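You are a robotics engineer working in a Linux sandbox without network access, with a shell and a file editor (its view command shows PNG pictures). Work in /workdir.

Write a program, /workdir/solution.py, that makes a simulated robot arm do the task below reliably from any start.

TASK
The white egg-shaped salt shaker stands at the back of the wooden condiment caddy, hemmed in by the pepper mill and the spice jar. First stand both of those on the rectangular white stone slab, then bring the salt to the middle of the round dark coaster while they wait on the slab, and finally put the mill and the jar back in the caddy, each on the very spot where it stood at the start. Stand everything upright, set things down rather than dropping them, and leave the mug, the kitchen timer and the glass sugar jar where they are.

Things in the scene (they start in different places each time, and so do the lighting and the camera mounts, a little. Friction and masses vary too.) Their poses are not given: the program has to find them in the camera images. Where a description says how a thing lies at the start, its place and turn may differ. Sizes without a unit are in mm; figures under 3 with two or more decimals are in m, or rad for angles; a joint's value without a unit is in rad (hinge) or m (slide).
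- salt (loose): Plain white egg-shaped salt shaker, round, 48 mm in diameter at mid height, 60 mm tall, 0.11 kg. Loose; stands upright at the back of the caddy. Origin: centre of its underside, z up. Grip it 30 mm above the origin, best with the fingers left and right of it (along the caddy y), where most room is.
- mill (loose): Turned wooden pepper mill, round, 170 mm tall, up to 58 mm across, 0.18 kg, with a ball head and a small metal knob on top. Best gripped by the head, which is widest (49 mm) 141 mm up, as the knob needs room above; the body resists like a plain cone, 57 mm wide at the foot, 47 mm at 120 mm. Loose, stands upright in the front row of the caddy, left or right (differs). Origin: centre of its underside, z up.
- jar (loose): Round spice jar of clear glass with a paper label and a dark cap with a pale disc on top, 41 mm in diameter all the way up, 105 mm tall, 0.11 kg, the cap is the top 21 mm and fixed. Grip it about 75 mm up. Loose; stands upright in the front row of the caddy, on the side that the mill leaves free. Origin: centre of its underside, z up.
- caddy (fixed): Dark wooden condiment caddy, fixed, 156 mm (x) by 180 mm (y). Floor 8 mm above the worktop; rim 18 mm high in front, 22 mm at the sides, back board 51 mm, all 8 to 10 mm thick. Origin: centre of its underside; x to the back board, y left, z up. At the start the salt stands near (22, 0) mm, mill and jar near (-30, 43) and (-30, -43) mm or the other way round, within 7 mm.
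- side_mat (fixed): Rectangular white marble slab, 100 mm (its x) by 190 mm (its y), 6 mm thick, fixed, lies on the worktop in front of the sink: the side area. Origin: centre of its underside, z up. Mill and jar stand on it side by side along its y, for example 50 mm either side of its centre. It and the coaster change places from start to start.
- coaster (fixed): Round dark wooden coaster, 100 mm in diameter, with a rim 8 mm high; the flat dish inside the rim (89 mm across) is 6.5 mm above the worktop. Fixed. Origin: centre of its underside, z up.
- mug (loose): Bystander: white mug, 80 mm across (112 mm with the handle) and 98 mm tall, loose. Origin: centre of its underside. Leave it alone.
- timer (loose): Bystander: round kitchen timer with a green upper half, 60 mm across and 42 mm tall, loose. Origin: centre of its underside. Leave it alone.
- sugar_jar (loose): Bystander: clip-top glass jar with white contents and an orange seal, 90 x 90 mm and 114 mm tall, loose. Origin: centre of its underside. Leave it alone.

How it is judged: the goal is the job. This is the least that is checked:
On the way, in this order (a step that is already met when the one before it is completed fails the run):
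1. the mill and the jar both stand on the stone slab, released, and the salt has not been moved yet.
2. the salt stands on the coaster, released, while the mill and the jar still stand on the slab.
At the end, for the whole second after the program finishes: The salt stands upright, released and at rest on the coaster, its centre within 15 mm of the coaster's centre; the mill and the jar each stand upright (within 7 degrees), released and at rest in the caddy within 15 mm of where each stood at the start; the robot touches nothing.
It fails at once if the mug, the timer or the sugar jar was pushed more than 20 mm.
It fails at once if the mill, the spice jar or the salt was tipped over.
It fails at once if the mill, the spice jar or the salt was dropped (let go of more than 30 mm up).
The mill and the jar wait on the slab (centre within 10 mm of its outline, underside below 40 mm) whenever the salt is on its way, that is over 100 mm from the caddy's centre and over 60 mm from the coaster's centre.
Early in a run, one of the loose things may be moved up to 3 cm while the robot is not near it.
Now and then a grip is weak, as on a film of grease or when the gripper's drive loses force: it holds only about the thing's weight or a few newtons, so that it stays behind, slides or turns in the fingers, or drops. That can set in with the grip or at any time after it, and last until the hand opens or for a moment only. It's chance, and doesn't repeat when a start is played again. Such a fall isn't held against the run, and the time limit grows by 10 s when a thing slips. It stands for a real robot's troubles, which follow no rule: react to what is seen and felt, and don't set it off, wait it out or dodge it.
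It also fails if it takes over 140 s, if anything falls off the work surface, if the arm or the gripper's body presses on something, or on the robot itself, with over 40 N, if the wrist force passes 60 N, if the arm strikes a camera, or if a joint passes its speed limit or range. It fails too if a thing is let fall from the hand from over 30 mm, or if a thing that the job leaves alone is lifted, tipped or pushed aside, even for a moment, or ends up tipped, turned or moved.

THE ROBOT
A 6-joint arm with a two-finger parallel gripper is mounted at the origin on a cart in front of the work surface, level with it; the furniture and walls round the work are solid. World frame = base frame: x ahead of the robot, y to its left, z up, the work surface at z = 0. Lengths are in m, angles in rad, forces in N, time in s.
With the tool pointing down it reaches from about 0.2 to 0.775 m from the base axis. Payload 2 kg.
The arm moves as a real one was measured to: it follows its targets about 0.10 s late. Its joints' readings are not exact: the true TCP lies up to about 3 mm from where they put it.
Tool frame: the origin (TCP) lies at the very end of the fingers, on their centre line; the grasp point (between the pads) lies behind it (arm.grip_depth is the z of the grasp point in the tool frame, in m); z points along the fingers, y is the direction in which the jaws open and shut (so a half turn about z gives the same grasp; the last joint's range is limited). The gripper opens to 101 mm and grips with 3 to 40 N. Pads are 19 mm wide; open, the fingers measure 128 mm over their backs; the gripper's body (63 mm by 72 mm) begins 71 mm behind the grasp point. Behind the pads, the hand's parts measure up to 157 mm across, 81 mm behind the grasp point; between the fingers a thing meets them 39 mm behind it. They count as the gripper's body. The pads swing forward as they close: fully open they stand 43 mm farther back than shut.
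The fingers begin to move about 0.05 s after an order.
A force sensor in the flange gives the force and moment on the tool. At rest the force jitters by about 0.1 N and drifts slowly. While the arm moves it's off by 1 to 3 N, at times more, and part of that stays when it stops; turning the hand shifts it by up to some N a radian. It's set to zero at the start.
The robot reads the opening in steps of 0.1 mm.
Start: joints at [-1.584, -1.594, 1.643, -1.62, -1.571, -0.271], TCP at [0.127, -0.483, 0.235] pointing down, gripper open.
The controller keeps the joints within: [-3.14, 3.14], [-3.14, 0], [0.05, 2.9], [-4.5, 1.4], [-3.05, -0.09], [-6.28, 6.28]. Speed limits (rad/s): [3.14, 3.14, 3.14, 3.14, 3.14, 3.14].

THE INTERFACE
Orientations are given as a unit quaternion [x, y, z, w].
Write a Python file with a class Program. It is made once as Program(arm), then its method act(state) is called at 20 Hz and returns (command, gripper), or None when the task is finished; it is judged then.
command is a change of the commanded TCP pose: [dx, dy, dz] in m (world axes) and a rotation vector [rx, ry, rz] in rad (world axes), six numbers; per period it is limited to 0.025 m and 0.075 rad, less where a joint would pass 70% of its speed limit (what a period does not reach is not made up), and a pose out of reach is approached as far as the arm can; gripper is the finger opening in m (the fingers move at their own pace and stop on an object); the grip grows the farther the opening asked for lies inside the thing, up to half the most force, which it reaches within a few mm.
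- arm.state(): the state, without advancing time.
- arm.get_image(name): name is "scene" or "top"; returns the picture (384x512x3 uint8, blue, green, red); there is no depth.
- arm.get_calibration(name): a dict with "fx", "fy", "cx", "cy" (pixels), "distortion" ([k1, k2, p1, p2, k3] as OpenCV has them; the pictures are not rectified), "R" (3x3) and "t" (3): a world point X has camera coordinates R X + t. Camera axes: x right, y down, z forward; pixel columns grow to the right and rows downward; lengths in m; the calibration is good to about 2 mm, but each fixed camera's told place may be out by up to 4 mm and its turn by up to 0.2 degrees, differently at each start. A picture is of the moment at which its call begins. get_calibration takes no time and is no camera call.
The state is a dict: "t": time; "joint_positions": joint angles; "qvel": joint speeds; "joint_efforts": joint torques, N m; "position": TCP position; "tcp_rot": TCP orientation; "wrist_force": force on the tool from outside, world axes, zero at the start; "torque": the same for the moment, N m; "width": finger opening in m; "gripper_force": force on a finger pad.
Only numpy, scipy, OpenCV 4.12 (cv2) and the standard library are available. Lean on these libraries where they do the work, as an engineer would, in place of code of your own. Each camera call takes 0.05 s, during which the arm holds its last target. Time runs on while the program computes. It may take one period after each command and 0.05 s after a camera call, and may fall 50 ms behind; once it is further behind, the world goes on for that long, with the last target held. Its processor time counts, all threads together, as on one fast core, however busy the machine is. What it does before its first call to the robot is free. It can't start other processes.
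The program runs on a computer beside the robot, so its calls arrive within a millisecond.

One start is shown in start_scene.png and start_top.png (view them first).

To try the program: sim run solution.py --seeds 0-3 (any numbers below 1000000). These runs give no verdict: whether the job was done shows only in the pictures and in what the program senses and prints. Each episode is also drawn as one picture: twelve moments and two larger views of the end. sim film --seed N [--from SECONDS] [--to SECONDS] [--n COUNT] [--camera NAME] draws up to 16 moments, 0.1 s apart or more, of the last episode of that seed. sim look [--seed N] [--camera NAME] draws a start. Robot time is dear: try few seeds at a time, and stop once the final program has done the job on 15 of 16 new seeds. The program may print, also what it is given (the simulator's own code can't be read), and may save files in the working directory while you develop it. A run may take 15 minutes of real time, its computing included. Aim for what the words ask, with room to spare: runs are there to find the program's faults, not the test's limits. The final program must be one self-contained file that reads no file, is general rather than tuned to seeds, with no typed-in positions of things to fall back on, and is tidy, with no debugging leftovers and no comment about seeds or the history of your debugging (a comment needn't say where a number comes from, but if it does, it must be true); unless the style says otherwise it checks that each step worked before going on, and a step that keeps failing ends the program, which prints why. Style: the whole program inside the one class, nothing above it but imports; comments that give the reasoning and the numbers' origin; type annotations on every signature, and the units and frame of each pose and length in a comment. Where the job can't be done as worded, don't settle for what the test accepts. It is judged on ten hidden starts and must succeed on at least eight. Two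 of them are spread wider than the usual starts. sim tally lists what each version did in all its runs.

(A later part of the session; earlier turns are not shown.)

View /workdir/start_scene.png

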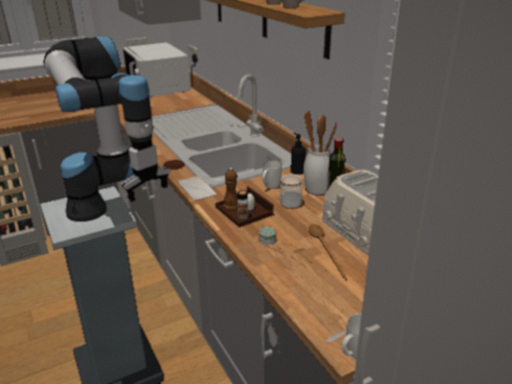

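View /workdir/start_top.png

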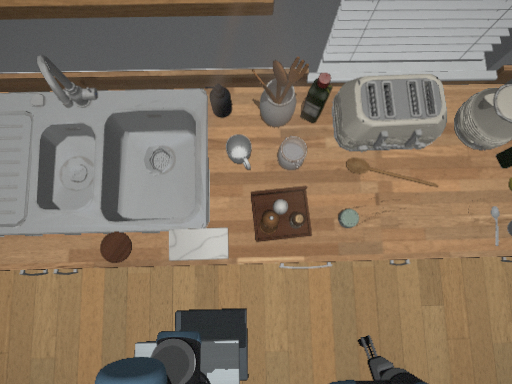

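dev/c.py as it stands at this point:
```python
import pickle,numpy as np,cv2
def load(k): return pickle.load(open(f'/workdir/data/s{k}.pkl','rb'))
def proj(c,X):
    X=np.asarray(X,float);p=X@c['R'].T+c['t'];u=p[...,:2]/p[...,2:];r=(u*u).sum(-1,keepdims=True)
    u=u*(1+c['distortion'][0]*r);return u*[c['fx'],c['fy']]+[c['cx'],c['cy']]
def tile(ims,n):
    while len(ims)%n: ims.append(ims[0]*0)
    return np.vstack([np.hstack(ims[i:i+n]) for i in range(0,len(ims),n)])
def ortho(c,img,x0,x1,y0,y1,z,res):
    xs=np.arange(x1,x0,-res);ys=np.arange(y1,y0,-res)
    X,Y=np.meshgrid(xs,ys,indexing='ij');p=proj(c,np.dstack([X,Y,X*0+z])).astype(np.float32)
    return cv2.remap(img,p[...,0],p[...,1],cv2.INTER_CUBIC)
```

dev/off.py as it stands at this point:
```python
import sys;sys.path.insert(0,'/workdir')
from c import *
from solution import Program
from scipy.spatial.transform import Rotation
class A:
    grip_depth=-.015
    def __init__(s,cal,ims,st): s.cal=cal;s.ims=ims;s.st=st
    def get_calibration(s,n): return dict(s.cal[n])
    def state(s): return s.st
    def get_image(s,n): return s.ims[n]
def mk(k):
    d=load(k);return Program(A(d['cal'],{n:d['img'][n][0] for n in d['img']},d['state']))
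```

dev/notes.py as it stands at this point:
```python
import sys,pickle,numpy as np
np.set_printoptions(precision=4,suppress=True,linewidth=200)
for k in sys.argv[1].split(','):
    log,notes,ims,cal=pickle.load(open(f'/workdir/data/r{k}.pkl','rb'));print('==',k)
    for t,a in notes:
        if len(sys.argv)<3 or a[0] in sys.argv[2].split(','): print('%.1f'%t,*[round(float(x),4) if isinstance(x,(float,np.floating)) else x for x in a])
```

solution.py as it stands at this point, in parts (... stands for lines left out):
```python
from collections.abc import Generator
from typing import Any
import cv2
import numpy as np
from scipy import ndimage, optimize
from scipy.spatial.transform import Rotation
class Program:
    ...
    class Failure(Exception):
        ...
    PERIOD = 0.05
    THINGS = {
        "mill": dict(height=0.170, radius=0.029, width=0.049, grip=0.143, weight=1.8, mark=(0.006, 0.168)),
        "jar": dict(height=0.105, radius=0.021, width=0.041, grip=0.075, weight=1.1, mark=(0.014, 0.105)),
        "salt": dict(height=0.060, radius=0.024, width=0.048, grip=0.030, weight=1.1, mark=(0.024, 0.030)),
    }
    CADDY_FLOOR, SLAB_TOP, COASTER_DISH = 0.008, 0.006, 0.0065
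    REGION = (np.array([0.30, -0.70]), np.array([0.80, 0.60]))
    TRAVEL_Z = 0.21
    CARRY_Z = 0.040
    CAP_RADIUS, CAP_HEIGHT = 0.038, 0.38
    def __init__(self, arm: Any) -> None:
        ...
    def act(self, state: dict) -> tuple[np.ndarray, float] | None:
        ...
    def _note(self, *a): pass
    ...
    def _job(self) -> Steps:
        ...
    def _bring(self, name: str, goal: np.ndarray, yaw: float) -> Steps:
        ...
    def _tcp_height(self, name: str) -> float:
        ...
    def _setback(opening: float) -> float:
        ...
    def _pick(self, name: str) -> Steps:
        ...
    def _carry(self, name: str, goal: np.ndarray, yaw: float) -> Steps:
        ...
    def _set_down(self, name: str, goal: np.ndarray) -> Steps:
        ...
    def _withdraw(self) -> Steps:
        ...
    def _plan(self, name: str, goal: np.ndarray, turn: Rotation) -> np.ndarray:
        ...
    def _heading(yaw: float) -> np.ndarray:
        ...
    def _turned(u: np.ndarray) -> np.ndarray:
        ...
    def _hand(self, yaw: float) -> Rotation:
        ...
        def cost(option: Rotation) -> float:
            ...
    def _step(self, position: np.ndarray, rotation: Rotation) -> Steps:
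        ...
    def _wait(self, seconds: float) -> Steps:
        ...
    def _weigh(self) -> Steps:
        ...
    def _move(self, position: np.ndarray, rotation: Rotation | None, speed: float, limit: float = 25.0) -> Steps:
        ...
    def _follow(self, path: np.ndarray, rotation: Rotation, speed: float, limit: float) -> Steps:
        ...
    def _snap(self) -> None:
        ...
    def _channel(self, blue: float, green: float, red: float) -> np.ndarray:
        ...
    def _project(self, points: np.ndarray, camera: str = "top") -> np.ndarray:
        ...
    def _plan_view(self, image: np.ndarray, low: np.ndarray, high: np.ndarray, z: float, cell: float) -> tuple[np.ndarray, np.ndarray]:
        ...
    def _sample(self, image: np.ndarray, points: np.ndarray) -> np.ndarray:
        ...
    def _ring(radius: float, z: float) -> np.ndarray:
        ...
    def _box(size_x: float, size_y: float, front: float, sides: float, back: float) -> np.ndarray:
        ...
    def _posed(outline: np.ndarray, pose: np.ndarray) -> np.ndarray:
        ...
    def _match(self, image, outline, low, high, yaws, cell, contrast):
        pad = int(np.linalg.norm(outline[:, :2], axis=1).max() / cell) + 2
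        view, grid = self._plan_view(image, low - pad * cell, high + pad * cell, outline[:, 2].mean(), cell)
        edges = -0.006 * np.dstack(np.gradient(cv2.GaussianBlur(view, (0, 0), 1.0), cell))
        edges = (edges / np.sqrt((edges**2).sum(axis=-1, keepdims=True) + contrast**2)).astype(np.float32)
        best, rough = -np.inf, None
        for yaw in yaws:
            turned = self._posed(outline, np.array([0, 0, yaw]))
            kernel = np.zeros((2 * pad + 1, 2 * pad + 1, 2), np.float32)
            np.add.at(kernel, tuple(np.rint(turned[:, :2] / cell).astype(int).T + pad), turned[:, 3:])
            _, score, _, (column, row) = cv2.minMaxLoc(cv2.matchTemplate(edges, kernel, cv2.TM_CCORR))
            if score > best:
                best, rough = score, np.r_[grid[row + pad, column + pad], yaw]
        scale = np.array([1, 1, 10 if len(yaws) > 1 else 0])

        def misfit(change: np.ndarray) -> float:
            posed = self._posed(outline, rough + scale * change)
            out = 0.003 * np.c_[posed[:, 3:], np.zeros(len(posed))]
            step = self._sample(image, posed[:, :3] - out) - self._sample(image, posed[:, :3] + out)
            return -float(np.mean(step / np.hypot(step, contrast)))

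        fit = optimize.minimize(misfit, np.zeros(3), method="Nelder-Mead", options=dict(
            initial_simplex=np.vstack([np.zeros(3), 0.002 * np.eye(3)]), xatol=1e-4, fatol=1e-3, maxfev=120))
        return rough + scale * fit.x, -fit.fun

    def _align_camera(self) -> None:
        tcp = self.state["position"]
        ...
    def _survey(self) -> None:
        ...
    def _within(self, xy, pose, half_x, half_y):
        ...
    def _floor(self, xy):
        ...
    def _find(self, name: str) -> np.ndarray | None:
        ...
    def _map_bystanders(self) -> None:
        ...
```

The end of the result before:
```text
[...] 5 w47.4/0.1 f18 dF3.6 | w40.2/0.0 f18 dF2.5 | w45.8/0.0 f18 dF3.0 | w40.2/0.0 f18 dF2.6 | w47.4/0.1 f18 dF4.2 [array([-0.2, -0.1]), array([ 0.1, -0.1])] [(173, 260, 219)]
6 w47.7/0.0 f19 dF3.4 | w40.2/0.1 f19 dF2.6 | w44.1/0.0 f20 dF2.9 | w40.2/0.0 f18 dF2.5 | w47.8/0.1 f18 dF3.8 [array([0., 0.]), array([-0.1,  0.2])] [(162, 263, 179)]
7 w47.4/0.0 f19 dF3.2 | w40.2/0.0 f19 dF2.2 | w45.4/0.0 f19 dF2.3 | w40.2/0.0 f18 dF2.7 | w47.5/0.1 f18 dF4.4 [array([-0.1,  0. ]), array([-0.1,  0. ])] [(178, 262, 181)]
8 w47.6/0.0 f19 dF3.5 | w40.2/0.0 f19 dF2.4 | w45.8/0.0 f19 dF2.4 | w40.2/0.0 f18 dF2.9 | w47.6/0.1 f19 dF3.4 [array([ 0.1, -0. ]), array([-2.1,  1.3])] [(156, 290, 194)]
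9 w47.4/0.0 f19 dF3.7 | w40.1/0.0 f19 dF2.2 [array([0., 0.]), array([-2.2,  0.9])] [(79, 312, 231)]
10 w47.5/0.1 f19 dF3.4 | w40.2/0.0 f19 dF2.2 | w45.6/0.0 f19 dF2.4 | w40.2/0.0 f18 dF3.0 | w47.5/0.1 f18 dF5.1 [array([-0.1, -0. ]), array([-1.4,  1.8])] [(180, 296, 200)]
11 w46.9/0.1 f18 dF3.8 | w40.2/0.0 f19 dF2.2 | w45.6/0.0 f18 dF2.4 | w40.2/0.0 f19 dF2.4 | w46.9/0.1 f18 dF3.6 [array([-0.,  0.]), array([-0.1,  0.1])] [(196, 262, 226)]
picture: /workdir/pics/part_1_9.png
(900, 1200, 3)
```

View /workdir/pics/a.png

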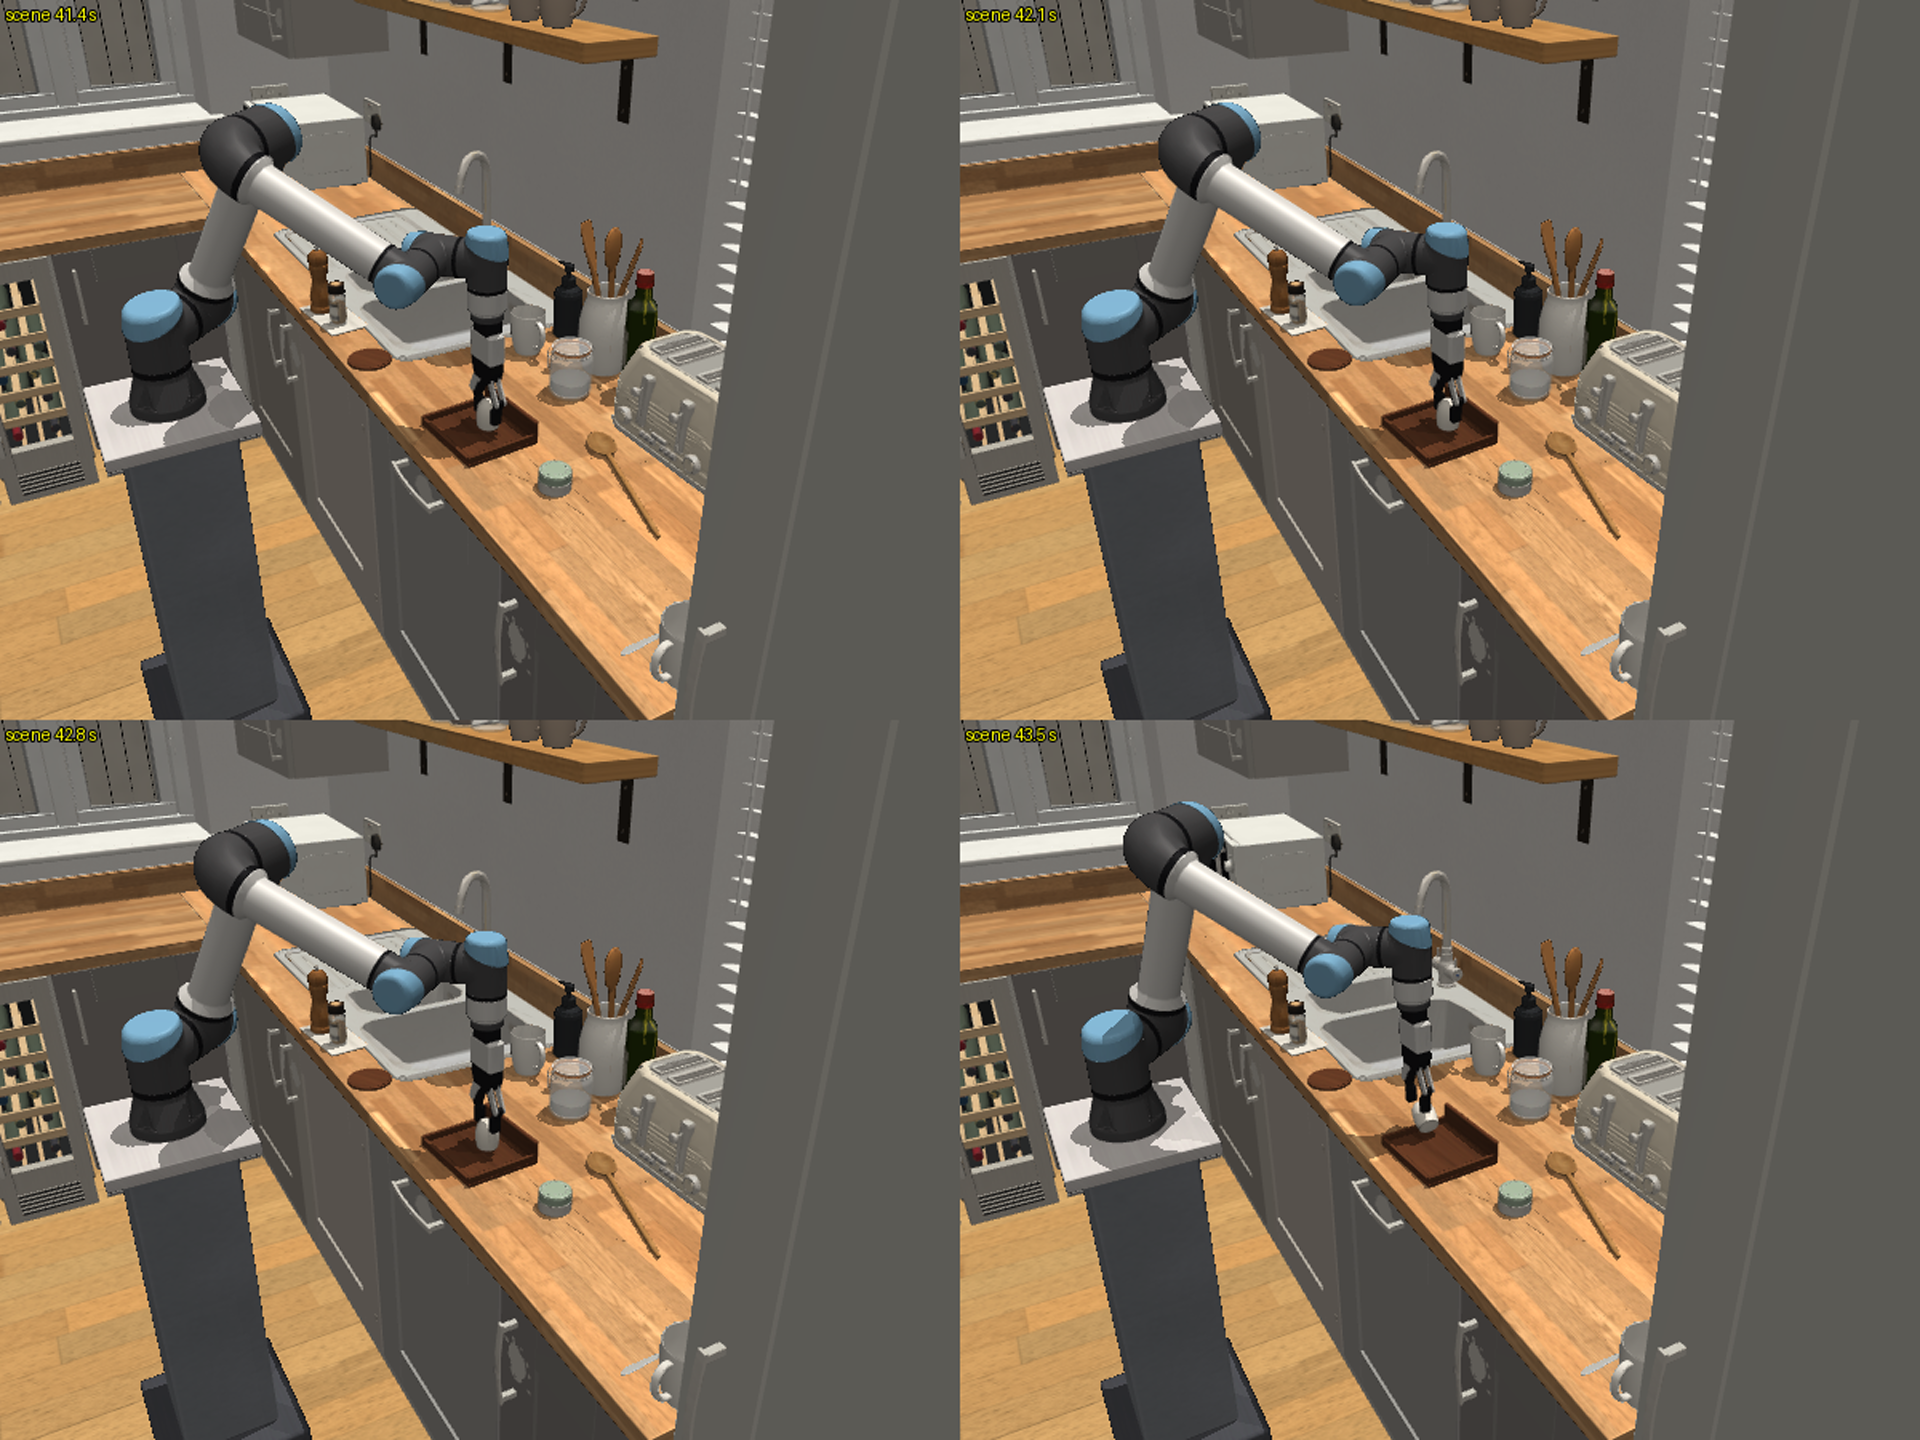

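```bash
cd /workdir; cat > solution.py <<'E'
from collections.abc import Callable, Generator, Sequence
from typing import Any, NamedTuple

import cv2
import numpy as np
from scipy import ndimage, optimize
from scipy.spatial.transform import Rotation


class Program:
    """Park the mill and the jar on the slab, move the salt to the coaster, put both back.

    Lengths are in m, angles in rad, forces in N and times in s. Unless a comment says otherwise,
    everything is in the world frame (x ahead, y left, z up, worktop at z = 0):
      place    [x, y, z] of the centre of a standing thing's underside
      pose     [x, y, yaw] of a fixture
      outline  rows [x, y, z, nx, ny]: edge points and outward normals, in the item's own frame

    The job is a generator that yields one command per control period. Every transfer begins and
    ends with a look from the top camera, and is repeated from wherever the thing is then seen.
    """

    Steps = Generator[tuple[np.ndarray, float], None, Any]

    class Failure(Exception):
        """A step cannot be done; the message says why."""

    class Thing(NamedTuple):
        """A thing to be moved. Lengths in m; heights are above its own underside."""

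        height: float
        radius: float  # the largest, for clearance
        width: float  # where it is gripped
        grip: float  # height of the middle of the pads
        slide: float  # how far it can slide down before the finger opening gives that away
        mark: tuple[float, float]  # radius and height of the circle it shows from above
        colour: tuple[float, float, float]  # weights of log B, G, R that make this circle bright
        contrast: float  # a clear step across the circle in that channel

    # Sizes are from the task description; the marks (metal knob, pale disc, the egg's waist) were
    # read off the pictures. The pads reach 15 mm below the grip height, so the mill and the salt
    # narrow noticeably after some 20 mm, while the jar is as wide for all its last 45 mm.
    THINGS = {
        "mill": Thing(0.170, 0.029, 0.049, 0.143, 0.022, (0.006, 0.168), (1.0, 0.0, 0.0), 1.0),
        "jar": Thing(0.105, 0.021, 0.041, 0.075, 0.045, (0.014, 0.105), (0.0, 0.0, 1.0), 0.6),
        "salt": Thing(0.060, 0.024, 0.048, 0.030, 0.022, (0.025, 0.030), (1.3, 0.0, -1.0), 0.5),
    }

    # Fixtures, from the task description: half sizes (own x, y) and heights above the worktop, m.
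    CADDY_HALF, CADDY_FLOOR, CADDY_RIM, CADDY_BACK = (0.078, 0.090), 0.008, 0.022, 0.051
    SLAB_HALF, SLAB_TOP = (0.050, 0.095), 0.006
    COASTER_RADIUS, COASTER_DISH = 0.050, 0.0065
    BYSTANDER_HEIGHT = 0.114  # the tallest of them, the sugar jar

    # The part of the worktop within the arm's reach: lowest and highest [x, y], and map cell, m.
    REGION, CELL = (np.array([0.30, -0.70]), np.array([0.80, 0.60])), 0.004

    PERIOD = 0.05
    TRAVEL_Z = 0.21  # TCP height of the empty hand: 32 mm above the mill standing in the caddy
    # Each thing's top is at most 45 mm above the fingertips. With this much room under it, one
    # that slides falls clear of the fingers instead of being dragged into the caddy's rim.
    HEADROOM = 0.046
    CARRY_Z = CADDY_RIM + HEADROOM  # usual height of a carried thing's underside
    TOLERANCE = 0.009  # the job allows 15 mm; the rest is left for the camera's error
    ATTEMPTS = 4

    def __init__(self, arm: Any) -> None:
        self.arm = arm
        self.camera = dict(arm.get_calibration("top"))
        self.state = arm.state()
        # The commanded TCP position and orientation, and the commanded finger opening.
        self.position = np.array(self.state["position"])
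        self.rotation = Rotation.from_quat(self.state["tcp_rot"])
        self.opening = 0.08
        self.held_width = 0.0  # finger opening when the present grip was made
        # TCP position for looking: 80 mm on the robot's side of the point under the camera,
        # where the arm hides none of the worktop.
        self.nadir = (-self.camera["R"].T @ self.camera["t"])[:2]
        self.lookout = np.r_[self.nadir - [0.08, 0.0], self.TRAVEL_Z]
        self.image = np.empty(0)  # the latest top picture, as log B, G, R
        self.caddy = self.slab = self.coaster = np.zeros(3)  # poses, set by _survey
        self.places: dict[str, np.ndarray] = {}
        self.bystanders = np.empty((0, 2))  # [x, y] of points round their outlines
        self.brink = np.empty(0)  # map: how far a cell lies into the sink or past the front edge
        self.steps = self._job()

    def act(self, state: dict[str, Any]) -> tuple[np.ndarray, float] | None:
        self.state = state
        try:
            return next(self.steps, None)
        except self.Failure as reason:
            print(f"Stopped at {state['t']:.1f} s: {reason}.")
            return None

    # ------------------------------------------------------------------ the job

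    def _job(self) -> Steps:
        # The spots to return to come from the very first picture, before anything can have moved.
        first_image = self._picture()
        yield from self._go_to_lookout()
        self._align_camera()
        self.image = first_image
        self._survey()
        home = {name: place.copy() for name, place in self.places.items()}
        self._look()

        # The mill leaves first and returns last, so the hand never reaches down beside it in the
        # caddy, and takes the far end of the slab, so the jar need not pass it. Both stand 8 mm
        # in front of the slab's centre line, which leaves the salt more room to pass behind.
        away = self._heading(self.slab[2] + np.pi / 2)
        away *= np.sign(away @ (self.slab[:2] - self.caddy[:2]))
        row = self.slab[:2] - 0.008 * self._heading(self.slab[2])
        goals: dict[str, np.ndarray] = {}
        for name, goal in (
            ("mill", np.r_[row + 0.05 * away, self.SLAB_TOP]),
            ("jar", np.r_[row - 0.05 * away, self.SLAB_TOP]),
            ("salt", np.r_[self.coaster[:2], self.COASTER_DISH]),
            ("jar", home["jar"]),
            ("mill", home["mill"]),
        ):
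            goals[name] = goal
            yield from self._arrange(goals)
        print(f"Done at {self.state['t']:.1f} s.")

    def _arrange(self, goals: dict[str, np.ndarray]) -> Steps:
        """Transfer things until every one named in goals is seen standing at its goal place."""
        for attempt in range(self.ATTEMPTS + 1):
            astray = [name for name, goal in goals.items()
                      if np.linalg.norm(self.places[name][:2] - goal[:2]) > self.TOLERANCE]
            if not astray:
                return
            name = astray[0]
            if attempt == self.ATTEMPTS:
                raise self.Failure(f"the {name} is not at its place after {attempt} attempts")
            if (yield from self._pick(name)):
                yield from self._carry(name, goals[name])
            yield from self._release()
            yield from self._go_to_lookout()
            self._look()

    def _pick(self, name: str) -> Steps:
        """Grip a standing thing from above. Returns whether the grip is sound."""
        thing = self.THINGS[name]
        self.opening = thing.width + 0.030
        hand = self._hand(self._jaw_yaw(name, self.places[name]))

        # Something may be moved while the robot is away, so look once more from 140 mm off, on
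        # the camera's side. The hand may hide a part of it, so only a clear shift is believed.
        sight = self.places[name][:2] - self.nadir
        close_by = self.places[name][:2] - 0.14 * sight / np.linalg.norm(sight)
        yield from self._move(np.r_[close_by, self.TRAVEL_Z], hand, 0.3)
        self.image = self._picture()
        seen = self._find(name, 0.04)
        if seen is not None and np.linalg.norm(seen - self.places[name]) > 0.005:
            self.places[name] = seen

        # The upper part of the descent is over clear space; from where the open fingertips
        # (20 mm behind the TCP) come level with the thing's top it is slow enough to stop.
        place = self.places[name]
        yield from self._move(np.r_[place[:2], self.TRAVEL_Z], hand, 0.3)
        yield from self._move(place + [0, 0, thing.height - 0.008], hand, 0.25)
        if not (yield from self._move(place + [0, 0, self._tcp_height(name)], hand, 0.05,
                                      self._force_guard(5.0))):
            print(f"The fingers met something on the way down to the {name}.")
            return False
        yield from self._wait(0.1)

        # Close gently, so that a thing that is a little off centre is not knocked.
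        yield from self._ramp_fingers(thing.width - 0.012)
        self.opening = 0.015
        yield from self._wait(0.3)
        self.held_width = self.state["width"]
        # Sound grips read 1 to 4 mm less than the nominal width.
        if abs(self.held_width - thing.width + 0.002) > 0.006 or self._slipping():
            print(f"No sound grip on the {name}.")
            return False
        return True

    def _carry(self, name: str, goal: np.ndarray) -> Steps:
        """Take the held thing to the goal place and stand it there, or nearer if it slips."""
        thing, tcp = self.THINGS[name], self._tcp_height(name)
        hand = self._hand(self._jaw_yaw(name, goal))
        path = self._plan(name, goal, hand)
        knocked = self._force_guard(12.0)  # moving and turning alone read up to 6 N

        def trouble() -> bool:
            return self._slipping() or knocked()

        above_goal = goal + [0, 0, tcp + thing.slide + 0.002]
        if ((yield from self._move(path[0], self.rotation, 0.08, trouble))
                and (yield from self._follow(path, hand, 0.16, trouble))
                and (yield from self._move(above_goal, hand, 0.12, trouble))):
            yield from self._set_down(name, goal)
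            return

        print(f"The {name} {'slipped' if self._slipping() else 'met something'} "
              f"at {self.state['t']:.1f} s.")
        self.places[name] = self._place_at(self.state["position"][:2])
        yield from self._wait(0.15)
        if self._empty_handed():
            return
        # Still in the fingers: stand it on the nearest level spot of the path, to grip it anew.
        level = [i for i, point in enumerate(path)
                 if i in (0, len(path) - 1) or self._is_level(name, point)]
        here = int(np.argmin(np.linalg.norm(path[:, :2] - self.position[:2], axis=1)))
        there = min(level, key=lambda i: abs(i - here))
        if there != here:
            way = path[np.linspace(here, there, abs(there - here) + 1).round().astype(int)]
            yield from self._follow(np.vstack([self.position, way[1:]]), self.rotation, 0.12,
                                    self._empty_handed)
        spot = self._place_at(self.position[:2])
        low = min(self.position[2], spot[2] + tcp + self.HEADROOM)
        if not self._empty_handed():
            yield from self._move(np.r_[spot[:2], low], self.rotation, 0.12, self._empty_handed)
        yield from self._set_down(name, spot)

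    def _set_down(self, name: str, place: np.ndarray) -> Steps:
        """Lower the held thing by touch onto the place straight below it."""
        self.places[name] = place
        rest = place[2] + self._tcp_height(name)  # TCP height if it has not slid
        yield from self._wait(0.2)
        free = self.state["wrist_force"][2]
        # Contact is stiff (measured: 20 N/mm) and the arm lags 0.1 s, so creep where contact is
        # expected and take back the lag as soon as it comes. A weak grip gives way unfelt; then
        # the thing is down once the hand is 5 mm below its resting height.
        while self.position[2] > rest - 0.005 and not self._empty_handed():
            if self.state["wrist_force"][2] - free > 3.0:
                touching = np.r_[self.position[:2], self.state["position"][2]]
                yield from self._step(touching, self.rotation)
                return
            speed = 0.015 if self.position[2] > rest + 0.003 else 0.005
            yield from self._step(self.position - [0, 0, speed * self.PERIOD], self.rotation)

    def _release(self) -> Steps:
        """Open the fingers gently and rise straight up to the travel height."""
        self.opening = self.state["width"]
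        yield from self._ramp_fingers(min(self.opening + 0.012, 0.08))
        self.opening = 0.08
        yield from self._wait(0.15 + (self.opening - self.state["width"]) / 0.125)  # 125 mm/s
        above = np.r_[self.position[:2], max(self.TRAVEL_Z, self.position[2])]
        yield from self._move(above, self.rotation, 0.22)

    def _go_to_lookout(self) -> Steps:
        yield from self._move(self.lookout, self._hand(0.0), 0.3)
        yield from self._wait(0.25)
        if np.linalg.norm(self.state["position"] - self.position) > 0.003:
            raise self.Failure("the arm does not follow its commands")

    # ------------------------------------------------------------------ the grip

    def _tcp_height(self, name: str) -> float:
        """Height of the TCP above the underside of a thing that is held as planned."""
        thing = self.THINGS[name]
        # The pads swing on 55 mm links. This arc gives the stated 43 mm when fully open, and
        # agrees with touching the slab at 45 and 70 mm opening.
        setback = 0.055 - np.sqrt(0.055**2 - (thing.width / 2 + 0.0032) ** 2)
        return thing.grip + self.arm.grip_depth - setback

    def _jaw_yaw(self, name: str, place: np.ndarray) -> float:
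        """Direction of the jaws at a place: across the row for mill and jar, along it for salt."""
        in_caddy = self._depth(place[:2], self.caddy, self.CADDY_HALF) > 0
        return (self.caddy if in_caddy else self.slab)[2] + (np.pi / 2 if name == "salt" else 0.0)

    def _slipping(self) -> bool:
        # A sound grip keeps its opening to 0.2 mm and presses with 18 N or more.
        return (abs(self.state["width"] - self.held_width) > 0.0008
                or self.state["gripper_force"] < 8.0)

    def _empty_handed(self) -> bool:
        return self.state["width"] < self.held_width - 0.018

    def _force_guard(self, limit: float) -> Callable[[], bool]:
        """A test of whether the wrist force has changed by more than limit (N) from now."""
        before = np.array(self.state["wrist_force"])
        return lambda: bool(np.linalg.norm(self.state["wrist_force"] - before) > limit)

    def _ramp_fingers(self, opening: float) -> Steps:
        """Change the commanded finger opening at 60 mm/s."""
        count = int(abs(opening - self.opening) / (0.06 * self.PERIOD)) + 1
        for self.opening in np.linspace(self.opening, opening, count + 1)[1:]:
            yield from self._step(self.position, self.rotation)

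    # ------------------------------------------------------------------ the layout and paths

    @staticmethod
    def _heading(yaw: float) -> np.ndarray:
        return np.array([np.cos(yaw), np.sin(yaw)])

    def _depth(self, xy: np.ndarray, pose: np.ndarray, half: Sequence[float]) -> np.ndarray:
        """How far points [x, y] lie inside a rectangular fixture; negative outside."""
        axes = np.c_[self._heading(pose[2]), self._heading(pose[2] + np.pi / 2)]
        return np.min(half - np.abs((xy - pose[:2]) @ axes), axis=-1)

    def _depths(self, xy: np.ndarray) -> np.ndarray:
        """How far points [x, y] lie inside the caddy, the slab and the coaster (first axis)."""
        return np.array([self._depth(xy, self.caddy, self.CADDY_HALF),
                         self._depth(xy, self.slab, self.SLAB_HALF),
                         self.COASTER_RADIUS - np.linalg.norm(xy - self.coaster[:2], axis=-1)])

    def _place_at(self, xy: np.ndarray) -> np.ndarray:
        floors = [self.CADDY_FLOOR, self.SLAB_TOP, self.COASTER_DISH]
        return np.r_[xy, (self._depths(xy) > 0) @ np.array(floors)]

    def _brink_at(self, xy: np.ndarray) -> np.ndarray:
        cells = (np.atleast_2d(xy) - self.REGION[0]).T / self.CELL
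        return ndimage.map_coordinates(self.brink, cells, order=1, mode="nearest")

    def _is_level(self, name: str, point: np.ndarray) -> bool:
        """Whether a thing can be stood straight below a TCP position on its path."""
        radius, depths = self.THINGS[name].radius, self._depths(point[:2])
        rims = np.array([0.013, 0.003, 0.008])  # their thickness plus 3 mm
        one_surface = np.all((depths > radius + rims) | (depths < -radius - 0.005))
        foot = point[:2] + self._ring(radius, 0.0)[:, :2]
        # The white salt could not be seen on the white slab.
        visible = name != "salt" or depths[1] < 0
        # With 70 mm to the nearest obstacle the open fingers (52 mm) have room as well.
        discs = self._obstacles(name)
        roomy = np.all(np.linalg.norm(discs[:, :2] - point[:2], axis=1) - discs[:, 2] > 0.07)
        return bool(one_surface and visible and roomy and self._brink_at(foot).max() < 0.002)

    def _obstacles(self, name: str) -> np.ndarray:
        """What a carried thing must avoid, as upright cylinders: rows [x, y, radius, top z]."""
        discs = [np.r_[place[:2], self.THINGS[other].radius, place[2] + self.THINGS[other].height]
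                 for other, place in self.places.items() if other != name]
        board = self.caddy[:2] + (self.CADDY_HALF[0] - 0.005) * self._heading(self.caddy[2])
        left = self._heading(self.caddy[2] + np.pi / 2)
        discs += [np.r_[board + y * left, 0.008, self.CADDY_BACK]
                  for y in np.linspace(-0.085, 0.085, 13)]
        # Bystanders get a wider berth, as they may have been moved since the last look.
        discs += [np.r_[xy, 0.02, self.BYSTANDER_HEIGHT] for xy in self.bystanders]
        return np.array(discs)

    def _plan(self, name: str, goal: np.ndarray, hand: Rotation) -> np.ndarray:
        """TCP positions from above the held thing's place to above the goal place.

        Of a family of bowed paths, each lifted as far as it needs, this takes the one on which a
        fall would do least harm: short, low, and not over the sink or the worktop's edge.
        """
        start, end, tcp = self.position[:2], goal[:2], self._tcp_height(name)
        discs = self._obstacles(name)
        reach = np.linalg.norm(end - start) / 2 + 0.2
        discs = discs[np.linalg.norm(discs[:, :2] - (start + end) / 2, axis=1) < reach]
        u = np.linspace(0, 1, 60)[:, None]
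        side = self._heading(np.arctan2(*(end - start)[::-1]) + np.pi / 2)
        swing = (self.rotation.inv() * hand).as_rotvec()
        jaws = (self.rotation * Rotation.from_rotvec(self._turned(u) * swing)).apply([0, 1, 0])
        # What moves, as cylinders (offset along the jaws, radius, lowest point above the thing's
        # underside): the thing with its room to slide, the gripper's body, and the two fingers.
        parts = ((0.0, self.THINGS[name].radius, -self.HEADROOM), (0.0, 0.038, tcp + 0.04),
                 (0.04, 0.02, tcp - 0.02), (-0.04, 0.02, tcp - 0.02))

        def lifted(xy: np.ndarray) -> tuple[float, np.ndarray]:
            arc = self._arc(xy)
            need = np.full(len(xy), self.CARRY_Z)
            for offset, radius, bottom in parts:
                centres = xy + offset * jaws[:, :2]
                gap = np.linalg.norm(centres[:, None] - discs[:, :2], axis=2) - discs[:, 2] - radius
                # Keep 15 mm clear; where the ends are tighter than that, keep drawing away.
                first, last = np.maximum(gap[[0, -1]] - 1e-4, 0.003)
                margin = np.minimum(first + 0.2 * arc[:, None], last + 0.2 * (arc[-1] - arc[:, None]))
                near = gap < np.minimum(margin, 0.015)
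                need = np.maximum(need, np.where(near, discs[:, 3] - bottom, 0).max(axis=1))
            need = ndimage.maximum_filter1d(need, 3)
            z = (need - 1.5 * np.abs(arc[:, None] - arc)).max(axis=1)  # slopes of at most 1.5
            # 17 mm higher, or 10 mm over the brink, counts as doubling the length.
            cost = np.trapezoid(1 + 60 * (z - self.CARRY_Z) + 100 * self._brink_at(xy), arc)
            return cost, np.c_[xy, z + tcp]

        bows = np.linspace(-0.12, 0.12, 9)  # sideways, near the start and near the end
        swells = [np.sin(np.pi / 2 * np.minimum(np.minimum(u, 1 - u) / share, 1))
                  for share in (0.1, 0.25)]
        paths = [lifted(start + u * (end - start) + side * (a * (1 - u) + b * u) * swell)
                 for a in bows for b in bows for swell in swells]
        return min(paths, key=lambda path: path[0])[1]

    # ------------------------------------------------------------------ motion

    @staticmethod
    def _arc(points: np.ndarray) -> np.ndarray:
        return np.r_[0, np.cumsum(np.linalg.norm(np.diff(points, axis=0), axis=1))]

    @staticmethod
    def _turned(progress: np.ndarray) -> np.ndarray:
        """Share of its turn that the hand has made along a path; it is done 70% of the way."""
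        return np.sin(np.pi / 2 * np.minimum(progress / 0.7, 1)) ** 2

    def _hand(self, yaw: float) -> Rotation:
        """Orientation that points down with the jaws along yaw, whichever way round is handier."""
        down = np.array([0.0, 0.0, -1.0])
        jaws = np.r_[self._heading(yaw), 0.0]
        options = [Rotation.from_matrix(np.c_[np.cross(y, down), y, down]) for y in (jaws, -jaws)]

        def effort(option: Rotation) -> float:
            # A short turn, with a pull towards the middle of the last joint's range.
            swing = (self.rotation.inv() * option).as_rotvec()[2]
            return abs(swing) + 0.3 * abs(self.state["joint_positions"][5] + swing)

        return min(options, key=effort)

    def _step(self, position: np.ndarray, rotation: Rotation) -> Steps:
        command = np.r_[position - self.position, (rotation * self.rotation.inv()).as_rotvec()]
        self.position, self.rotation = position, rotation
        yield command, float(self.opening)

    def _wait(self, seconds: float) -> Steps:
        for _ in range(round(seconds / self.PERIOD)):
            yield from self._step(self.position, self.rotation)

    def _move(self, position: np.ndarray, rotation: Rotation, speed: float,
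              stop: Callable[[], bool] | None = None) -> Steps:
        line = np.linspace(self.position, position, 30)
        return (yield from self._follow(line, rotation, speed, stop))

    def _follow(self, path: np.ndarray, rotation: Rotation, speed: float,
                stop: Callable[[], bool] | None = None) -> Steps:
        """Follow TCP positions at speed (m/s) while turning. Returns False if stop() ended it."""
        first, swing = self.rotation, (self.rotation.inv() * rotation).as_rotvec()
        arc, angle = self._arc(path), np.linalg.norm(swing)
        if arc[-1] < 1e-4 and angle < 1e-3:
            return True
        # Turning at 1.2 rad/s stays within the 0.075 rad that one period allows.
        share = self._turned(np.linspace(0, 1, len(path)))
        spans = np.maximum(np.diff(arc) / speed, np.diff(share) * angle / 1.2)
        clock = np.r_[0, np.cumsum(spans + 1e-6)]
        times = np.linspace(0, clock[-1], int(clock[-1] / self.PERIOD) + 2)
        # Smoothing over 0.4 s gives a soft start and stop.
        ramp = np.hanning(10)[1:-1]
        tracks = [np.convolve(np.pad(np.interp(times, clock, track), len(ramp) - 1, "edge"),
                              ramp / ramp.sum(), "valid") for track in (*path.T, share)]
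        collided = self._force_guard(25.0)
        for sample in np.transpose(tracks)[1:]:
            yield from self._step(sample[:3], first * Rotation.from_rotvec(sample[3] * swing))
            stopped = stop is not None and stop()
            if stopped or collided():
                # The target runs 0.1 s ahead of the arm; take that back, within one period's limit.
                lead = self.position - self.state["position"]
                lead *= min(1.0, 0.02 / (np.linalg.norm(lead) + 1e-9))
                yield from self._step(self.position - lead, self.rotation)
                if not stopped:
                    raise self.Failure("the hand ran into something")
                return False
        return True

    # ------------------------------------------------------------------ vision

    def _picture(self) -> np.ndarray:
        """The top picture as log B, G, R, in which steps do not depend on the light's strength."""
        frames = [self.arm.get_image("top") for _ in range(2)]
        return np.log(np.mean(frames, axis=0, dtype=np.float32) + 8)  # 8 tames the noise in black

    def _channel(self, weights: Sequence[float]) -> np.ndarray:
        return self.image @ np.float32(weights)

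    def _project(self, points: np.ndarray) -> np.ndarray:
        """Pixels [column, row] of world points [x, y, z]."""
        c = self.camera
        seen = points @ c["R"].T + c["t"]
        x, y = seen[..., 0] / seen[..., 2], seen[..., 1] / seen[..., 2]
        (k1, k2, p1, p2, k3), r2 = c["distortion"], x * x + y * y
        # OpenCV's lens model, written out as cv2.projectPoints is slow on whole maps.
        gain = 1 + r2 * (k1 + r2 * (k2 + r2 * k3)) + 2 * (p1 * y + p2 * x)
        return np.stack([c["fx"] * (x * gain + p2 * r2) + c["cx"],
                         c["fy"] * (y * gain + p1 * r2) + c["cy"]], axis=-1)

    def _sample(self, channel: np.ndarray, points: np.ndarray) -> np.ndarray:
        pixels = self._project(points)
        return ndimage.map_coordinates(channel, pixels.T[::-1], order=1, mode="nearest")

    def _plan_view(self, channel: np.ndarray, low: np.ndarray, high: np.ndarray, z: float,
                   cell: float) -> tuple[np.ndarray, np.ndarray]:
        """The channel resampled on a level grid at height z, and the grid's [x, y]."""
        axes = np.arange(low[0], high[0], cell), np.arange(low[1], high[1], cell), [z]
        grid = np.stack(np.meshgrid(*axes, indexing="ij"), axis=-1)[:, :, 0]
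        view = cv2.remap(channel, self._project(grid).astype(np.float32), None, cv2.INTER_CUBIC,
                         borderMode=cv2.BORDER_REPLICATE)
        return view, grid[..., :2]

    @staticmethod
    def _ring(radius: float, z: float) -> np.ndarray:
        angles = np.linspace(0, 2 * np.pi, 32, endpoint=False)
        normals = np.c_[np.cos(angles), np.sin(angles)]
        return np.c_[radius * normals, np.full(len(angles), z), normals]

    @staticmethod
    def _box(half: Sequence[float], front: float, sides: float, back: float) -> np.ndarray:
        """Outline of a rectangle whose edges show at the given heights."""
        x, y = half
        return np.array([row for t in np.linspace(-0.92, 0.92, 20) for row in (
            (-x, t * y, front, -1, 0), (x, t * y, back, 1, 0),
            (t * x, y, sides, 0, 1), (t * x, -y, sides, 0, -1))])

    def _posed(self, outline: np.ndarray, pose: np.ndarray) -> np.ndarray:
        """The outline in the world frame."""
        axes = np.array([self._heading(pose[2]), self._heading(pose[2] + np.pi / 2)])
        return np.c_[outline[:, :2] @ axes + pose[:2], outline[:, 2], outline[:, 3:] @ axes]

    def _match(self, colour: Sequence[float], contrast: float, outline: np.ndarray,
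               region: tuple[np.ndarray, np.ndarray], cell: float,
               yaws: Sequence[float] = (0.0,)) -> tuple[np.ndarray, float]:
        """Pose within region at which the outline best encloses something bright, and its score.

        The score (-1 to 1) is the mean step across the outline. Steps saturate above contrast, so
        that a whole outline beats a few strong edges such as those of shadows.
        """
        channel, probe = self._channel(colour), 0.003  # look one pixel to each side of the edge
        pad = int(np.linalg.norm(outline[:, :2], axis=1).max() / cell) + 2
        view, grid = self._plan_view(channel, region[0] - pad * cell, region[1] + pad * cell,
                                     outline[:, 2].mean(), cell)
        steps = -2 * probe * np.dstack(np.gradient(cv2.GaussianBlur(view, (0, 0), 1.0), cell))
        steps = np.float32(steps / np.hypot(np.linalg.norm(steps, axis=2, keepdims=True), contrast))
        best, rough = -np.inf, np.zeros(3)
        for yaw in yaws:
            turned = self._posed(outline, np.array([0.0, 0.0, yaw]))
            kernel = np.zeros((2 * pad + 1, 2 * pad + 1, 2), np.float32)
            cells = np.rint(turned[:, :2] / cell).astype(int) + pad
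            np.add.at(kernel, tuple(cells.T), turned[:, 3:])
            _, score, _, (column, row) = cv2.minMaxLoc(cv2.matchTemplate(steps, kernel, cv2.TM_CCORR))
            if score > best:
                best, rough = score, np.r_[grid[row + pad, column + pad], yaw]

        # Refine in the picture itself. Yaw is scaled to move a point 0.1 m out as far as x and y.
        scale = np.array([1, 1, 10 if len(yaws) > 1 else 0])

        def misfit(change: np.ndarray) -> float:
            posed = self._posed(outline, rough + scale * change)
            points, out = posed[:, :3], probe * np.c_[posed[:, 3:], np.zeros(len(posed))]
            step = self._sample(channel, points - out) - self._sample(channel, points + out)
            return -float(np.mean(step / np.hypot(step, contrast)))

        fit = optimize.minimize(misfit, np.zeros(3), method="Nelder-Mead", options={
            "initial_simplex": np.vstack([np.zeros(3), 0.002 * np.eye(3)]),
            "xatol": 1e-4, "fatol": 1e-3, "maxfev": 120})
        return rough + scale * fit.x, -fit.fun

    def _align_camera(self) -> None:
        """Shift the calibration so that the camera and the arm agree on where the hand is.

        Together they may be out by as much as half a pad's width. The wrist's blue cap lies on
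        the tool axis; in the pictures it fits a circle of radius 38 mm, 0.38 m above the TCP.
        """
        self.image = self._picture()
        tcp = self.state["position"]
        cap, score = self._match((1, 0, -1), 0.3, self._ring(0.038, tcp[2] + 0.38),
                                 (tcp[:2] - 0.012, tcp[:2] + 0.012), 0.0015)
        if score > 0.7:  # it scores about 0.87
            self.camera["t"] = self.camera["t"] + self.camera["R"] @ np.r_[cap[:2] - tcp[:2], 0.0]
        else:
            print("The wrist's cap was not seen; the calibration is used as given.")

    def _survey(self) -> None:
        """Find the fixtures, and the three things in the caddy."""
        dark_red, white = (0, -3, 2), (1.5, 0, -1)  # against the orange worktop
        yaws = np.radians(np.arange(-88, 90, 4))  # the caddy's front faces the robot
        poses = []
        for name, colour, contrast, outline, turns in (
            ("caddy", dark_red, 0.3, self._box(self.CADDY_HALF, 0.004, 0.015, self.CADDY_BACK), yaws),
            ("slab", white, 0.2, self._box(self.SLAB_HALF, 0.004, 0.004, 0.004), yaws),
            ("coaster", dark_red, 0.5, self._ring(self.COASTER_RADIUS, 0.006), (0.0,)),
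        ):
            pose, score = self._match(colour, contrast, outline, self.REGION, self.CELL, turns)
            if score < 0.55:  # they score 0.75 and more
                raise self.Failure(f"the {name} cannot be seen")
            poses.append(pose)
        self.caddy, self.slab, self.coaster = poses
        for name in self.THINGS:
            self.places[name] = self._place_at(self.caddy[:2])
            place = self._find(name, 0.08)
            if place is None:
                raise self.Failure(f"the {name} cannot be seen in the caddy")
            self.places[name] = place

    def _look(self) -> None:
        """From the lookout, find the three things again and map what else is in the way."""
        self.image = self._picture()
        for name in self.THINGS:
            place = self._find(name, 0.04)
            if place is None:
                place = self._find(name, 0.12)
            if place is None:
                raise self.Failure(f"the {name} is not seen standing near where it was left")
            self.places[name] = place
        self._map_surroundings()

    def _find(self, name: str, span: float) -> np.ndarray | None:
        """Place of the thing if it stands within span (in x and in y) of its last known place."""
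        thing, place = self.THINGS[name], self.places[name]
        radius, height = thing.mark
        # The second pass knows which surface it stands on, and so how high its mark is.
        for reach in (span, 0.005):
            pose, score = self._match(thing.colour, thing.contrast,
                                      self._ring(radius, place[2] + height),
                                      (place[:2] - reach, place[:2] + reach), 0.0015)
            place = self._place_at(pose[:2])
        return place if score > 0.45 else None

    def _map_surroundings(self) -> None:
        """Map the bystanders and the sink: whatever is far less orange than the worktop."""
        warmth, grid = self._plan_view(self._channel((-1, 0, 1)), *self.REGION, 0.0, self.CELL)
        grey = ndimage.binary_closing(warmth < 0.5 * np.percentile(warmth, 75))
        # Only the sink holds a square of 0.22 m (55 cells).
        sink = cv2.morphologyEx(np.uint8(grey), cv2.MORPH_OPEN, np.ones((55, 55)))
        front = self.slab[0] - self.SLAB_HALF[0]  # the worktop reaches at least to the slab's front
        self.brink = (self.CELL * ndimage.distance_transform_edt(sink)
                      + 2 * np.maximum(front + 0.025 - grid[..., 0], 0))

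        known = (cv2.dilate(sink, np.ones((11, 11))) > 0) | (grid[..., 0] < front)
        known |= self._depths(grid).max(axis=0) > -0.011
        for place in self.places.values():
            known |= np.linalg.norm(grid - place[:2], axis=-1) < 0.06
        loose = ndimage.binary_opening(grey & ~known, np.ones((2, 2)))
        outlines = loose & ~ndimage.binary_erosion(loose, iterations=2)
        self.bystanders = grid[::2, ::2][outlines[::2, ::2]]
E
cat > dev/wrap.py <<'E'

import pickle as _pk, hashlib as _h
_Base=Program
class _Arm:
    def __init__(s,arm,o): s._a=arm;s._o=o;s.grip_depth=arm.grip_depth
    def state(s): return s._a.state()
    def get_calibration(s,n): return s._a.get_calibration(n)
    def get_image(s,n):
        im=s._a.get_image(n);s._o.out('im',(s._o.state['t'],n,im,s._o.tag));return im
class Program(_Base):
    def __init__(s,arm):
        s.tag='';cal={n:arm.get_calibration(n) for n in('top','scene')}
        key=_h.md5(np.array(cal['top']['t']).tobytes()).hexdigest()[:6];print('KEY',key)
        s.f=open(f'/workdir/data/run_{key}.pkl','wb');s.out('cal',cal)
        super().__init__(_Arm(arm,s))
    def out(s,k,v): _pk.dump((k,v),s.f);s.f.flush()
    def note(s,*a): s.out('note',(s.state['t'],a))
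    def _pick(s,n):
        s.tag='pick';r=yield from super()._pick(n);s.note('pick',n,r,s.places[n],s.state['width']);return r
    def _carry(s,n,g):
        s.tag='carry';s.goal=(n,g);s.note('carry',n,g);yield from super()._carry(n,g)
    def _set_down(s,n,g):
        s.tag='lower';yield from super()._set_down(n,g);s.note('down',n,s.state['position'][2]-g[2]-s._tcp_height(n))
    def _release(s):
        s.tag='open';yield from super()._release()
    def _match(s,*a,**k):
        r=super()._match(*a,**k);s.score=r[1];return r
    def _find(s,n,*a):
        r=super()._find(n,*a);s.note('find',n,r,s.score,s.tag);return r
    def _look(s):
        s.tag='look';s.arm.get_image('scene');super()._look()
        if hasattr(s,'goal'): s.note('error',s.goal[0],s.places[s.goal[0]]-s.goal[1])
    def act(s,st):
        try: r=super().act(st)
        except Exception:
            import traceback;print(traceback.format_exc());r=None
        s.out('log',(s.tag,st,s.position.copy(),s.opening))
        return r
E
cat >> dev/c.py <<'E'
def run(k):
    f=open(f'/workdir/data/r{k}.pkl','rb');D={'log':[],'note':[],'im':[],'cal':[]}
    try:
        while 1:
            x=pickle.load(f)
            if len(x)==4: return x
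            D[x[0]].append(x[1])
    except (EOFError,pickle.UnpicklingError): pass
    return D['log'],D['note'],D['im'],D['cal'][0]
E
sed -i "s/^import sys,pickle,numpy as np/import sys;from c import */; s/pickle.load(open(f'\/workdir\/data\/r{k}.pkl','rb'))/run(k)/" dev/notes.py
cd dev; cat > t4.py <<'E'
from off import *
import time
np.set_printoptions(precision=1,suppress=True,linewidth=200)
class Q(Program):
    def _match(s,*a,**k):
        r=super()._match(*a,**k);s.score=r[1];return r
for k in range(24):
    d=load(k);p=Q(A(d['cal'],{n:d['img'][n][0] for n in d['img']},d['state']));p.image=p._picture();p._survey();p._look()
    o=[];old=dict(p.places)
    for n in p.THINGS: p._find(n,.04);o.append('%.2f'%p.score)
    if k<12:
        log,notes,ims,cal=run(k)
        for i in ims[::2]:
            pass
        tops=[i for i in ims if i[1]=='top'];p.arm.ims={'top':tops[0][2]};p.image=p._picture()
        o.append([ (p._find(n,.04)-old[n])[:2]*1000 for n in p.THINGS])
        p.arm.ims={'top':tops[-1][2]};p.image=p._picture()
        for n in p.THINGS:
            for w,c in(('cad',p.caddy),('slab',p.slab),('co',p.coaster)):
                p.places[n]=p._place_at(c[:2]);p._find(n,.12);o.append('%s@%s %.2f'%(n,w,p.score))
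    print(k,*o)
E
python3 t4.py
```

```text
0 0.67 0.79 0.81 [array([ 0.3, -0.1]), array([-0.1, -0. ]), array([0. , 0.3])] mill@cad 0.66 mill@slab 0.34 mill@co 0.49 jar@cad 0.79 jar@slab 0.21 jar@co 0.45 salt@cad 0.44 salt@slab 0.33 salt@co 0.65
1 0.67 0.80 0.79 [array([-0., -0.]), array([0., 0.]), array([-0.1, -0. ])] mill@cad 0.67 mill@slab 0.36 mill@co 0.46 jar@cad 0.80 jar@slab 0.21 jar@co 0.46 salt@cad 0.40 salt@slab 0.36 salt@co 0.68
2 0.69 0.80 0.79 [array([-0. , -0.1]), array([ 0.1, -0.2]), array([0.1, 0. ])] mill@cad 0.69 mill@slab 0.33 mill@co 0.54 jar@cad 0.80 jar@slab 0.24 jar@co 0.50 salt@cad 0.47 salt@slab 0.32 salt@co 0.65
3 0.67 0.79 0.80 [array([-0., -0.]), array([-0.,  0.]), array([-0.1,  0. ])] mill@cad 0.67 mill@slab 0.39 mill@co 0.48 jar@cad 0.78 jar@slab 0.26 jar@co 0.43 salt@cad 0.42 salt@slab 0.36 salt@co 0.69
4 0.69 0.77 0.81 [array([-0.1, -0. ]), array([-0.2,  0. ]), array([-0. , -0.1])] mill@cad 0.68 mill@slab 0.30 mill@co 0.44 jar@cad 0.78 jar@slab 0.16 jar@co 0.39 salt@cad 0.45 salt@slab 0.36 salt@co 0.72
5 0.69 0.78 0.82 [array([-0.4,  0. ]), array([0.2, 0. ]), array([-0. , -0.1])] mill@cad 0.69 mill@slab 0.50 mill@co 0.35 jar@cad 0.78 jar@slab 0.26 jar@co 0.36 salt@cad 0.44 salt@slab 0.36 salt@co 0.82
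6 0.63 0.69 0.75 [array([-0.1,  0. ]), array([-0.2, -0. ]), array([-0.1, -0.2])] mill@cad 0.62 mill@slab 0.45 mill@co 0.28 jar@cad 0.71 jar@slab 0.24 jar@co 0.33 salt@cad 0.34 salt@slab 0.34 salt@co 0.75
7 0.69 0.79 0.81 [array([0. , 0.2]), array([-0.,  0.]), array([ 0., -0.])] mill@cad 0.69 mill@slab 0.32 mill@co 0.47 jar@cad 0.80 jar@slab 0.20 jar@co 0.45 salt@cad 0.44 salt@slab 0.36 salt@co 0.70
8 0.67 0.78 0.66 [array([ 0.1, -0.4]), array([-0., -0.]), array([ 0.1, -0.3])] mill@cad 0.68 mill@slab 0.51 mill@co 0.33 jar@cad 0.78 jar@slab 0.28 jar@co 0.35 salt@cad 0.42 salt@slab 0.37 salt@co 0.83
9 0.69 0.80 0.80 [array([-0.1, -0. ]), array([ 0.1, -0.1]), array([-0.2,  0. ])] mill@cad 0.36 mill@slab 0.69 mill@co 0.33 jar@cad 0.80 jar@slab 0.40 jar@co 0.33 salt@cad 0.81 salt@slab 0.35 salt@co 0.27
10 0.66 0.76 0.76 [array([-0.,  0.]), array([ 0.1, -0.1]), array([-0.1, -0.3])] mill@cad 0.65 mill@slab 0.30 mill@co 0.42 jar@cad 0.76 jar@slab 0.26 jar@co 0.40 salt@cad 0.40 salt@slab 0.32 salt@co 0.63
11 0.68 0.76 0.82 [array([0., 0.]), array([0.2, 0.1]), array([0.3, 0.3])] mill@cad 0.68 mill@slab 0.52 mill@co 0.40 jar@cad 0.77 jar@slab 0.36 jar@co 0.49 salt@cad 0.43 salt@slab 0.34 salt@co 0.82
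12 0.68 0.80 0.81
13 0.67 0.74 0.78
14 0.67 0.80 0.77
15 0.64 0.71 0.77
16 0.68 0.79 0.81
17 0.65 0.73 0.72
18 0.66 0.79 0.80
19 0.68 0.76 0.80
20 0.63 0.64 0.67
21 0.68 0.74 0.75
22 0.68 0.79 0.83
23 0.66 0.80 0.75
```

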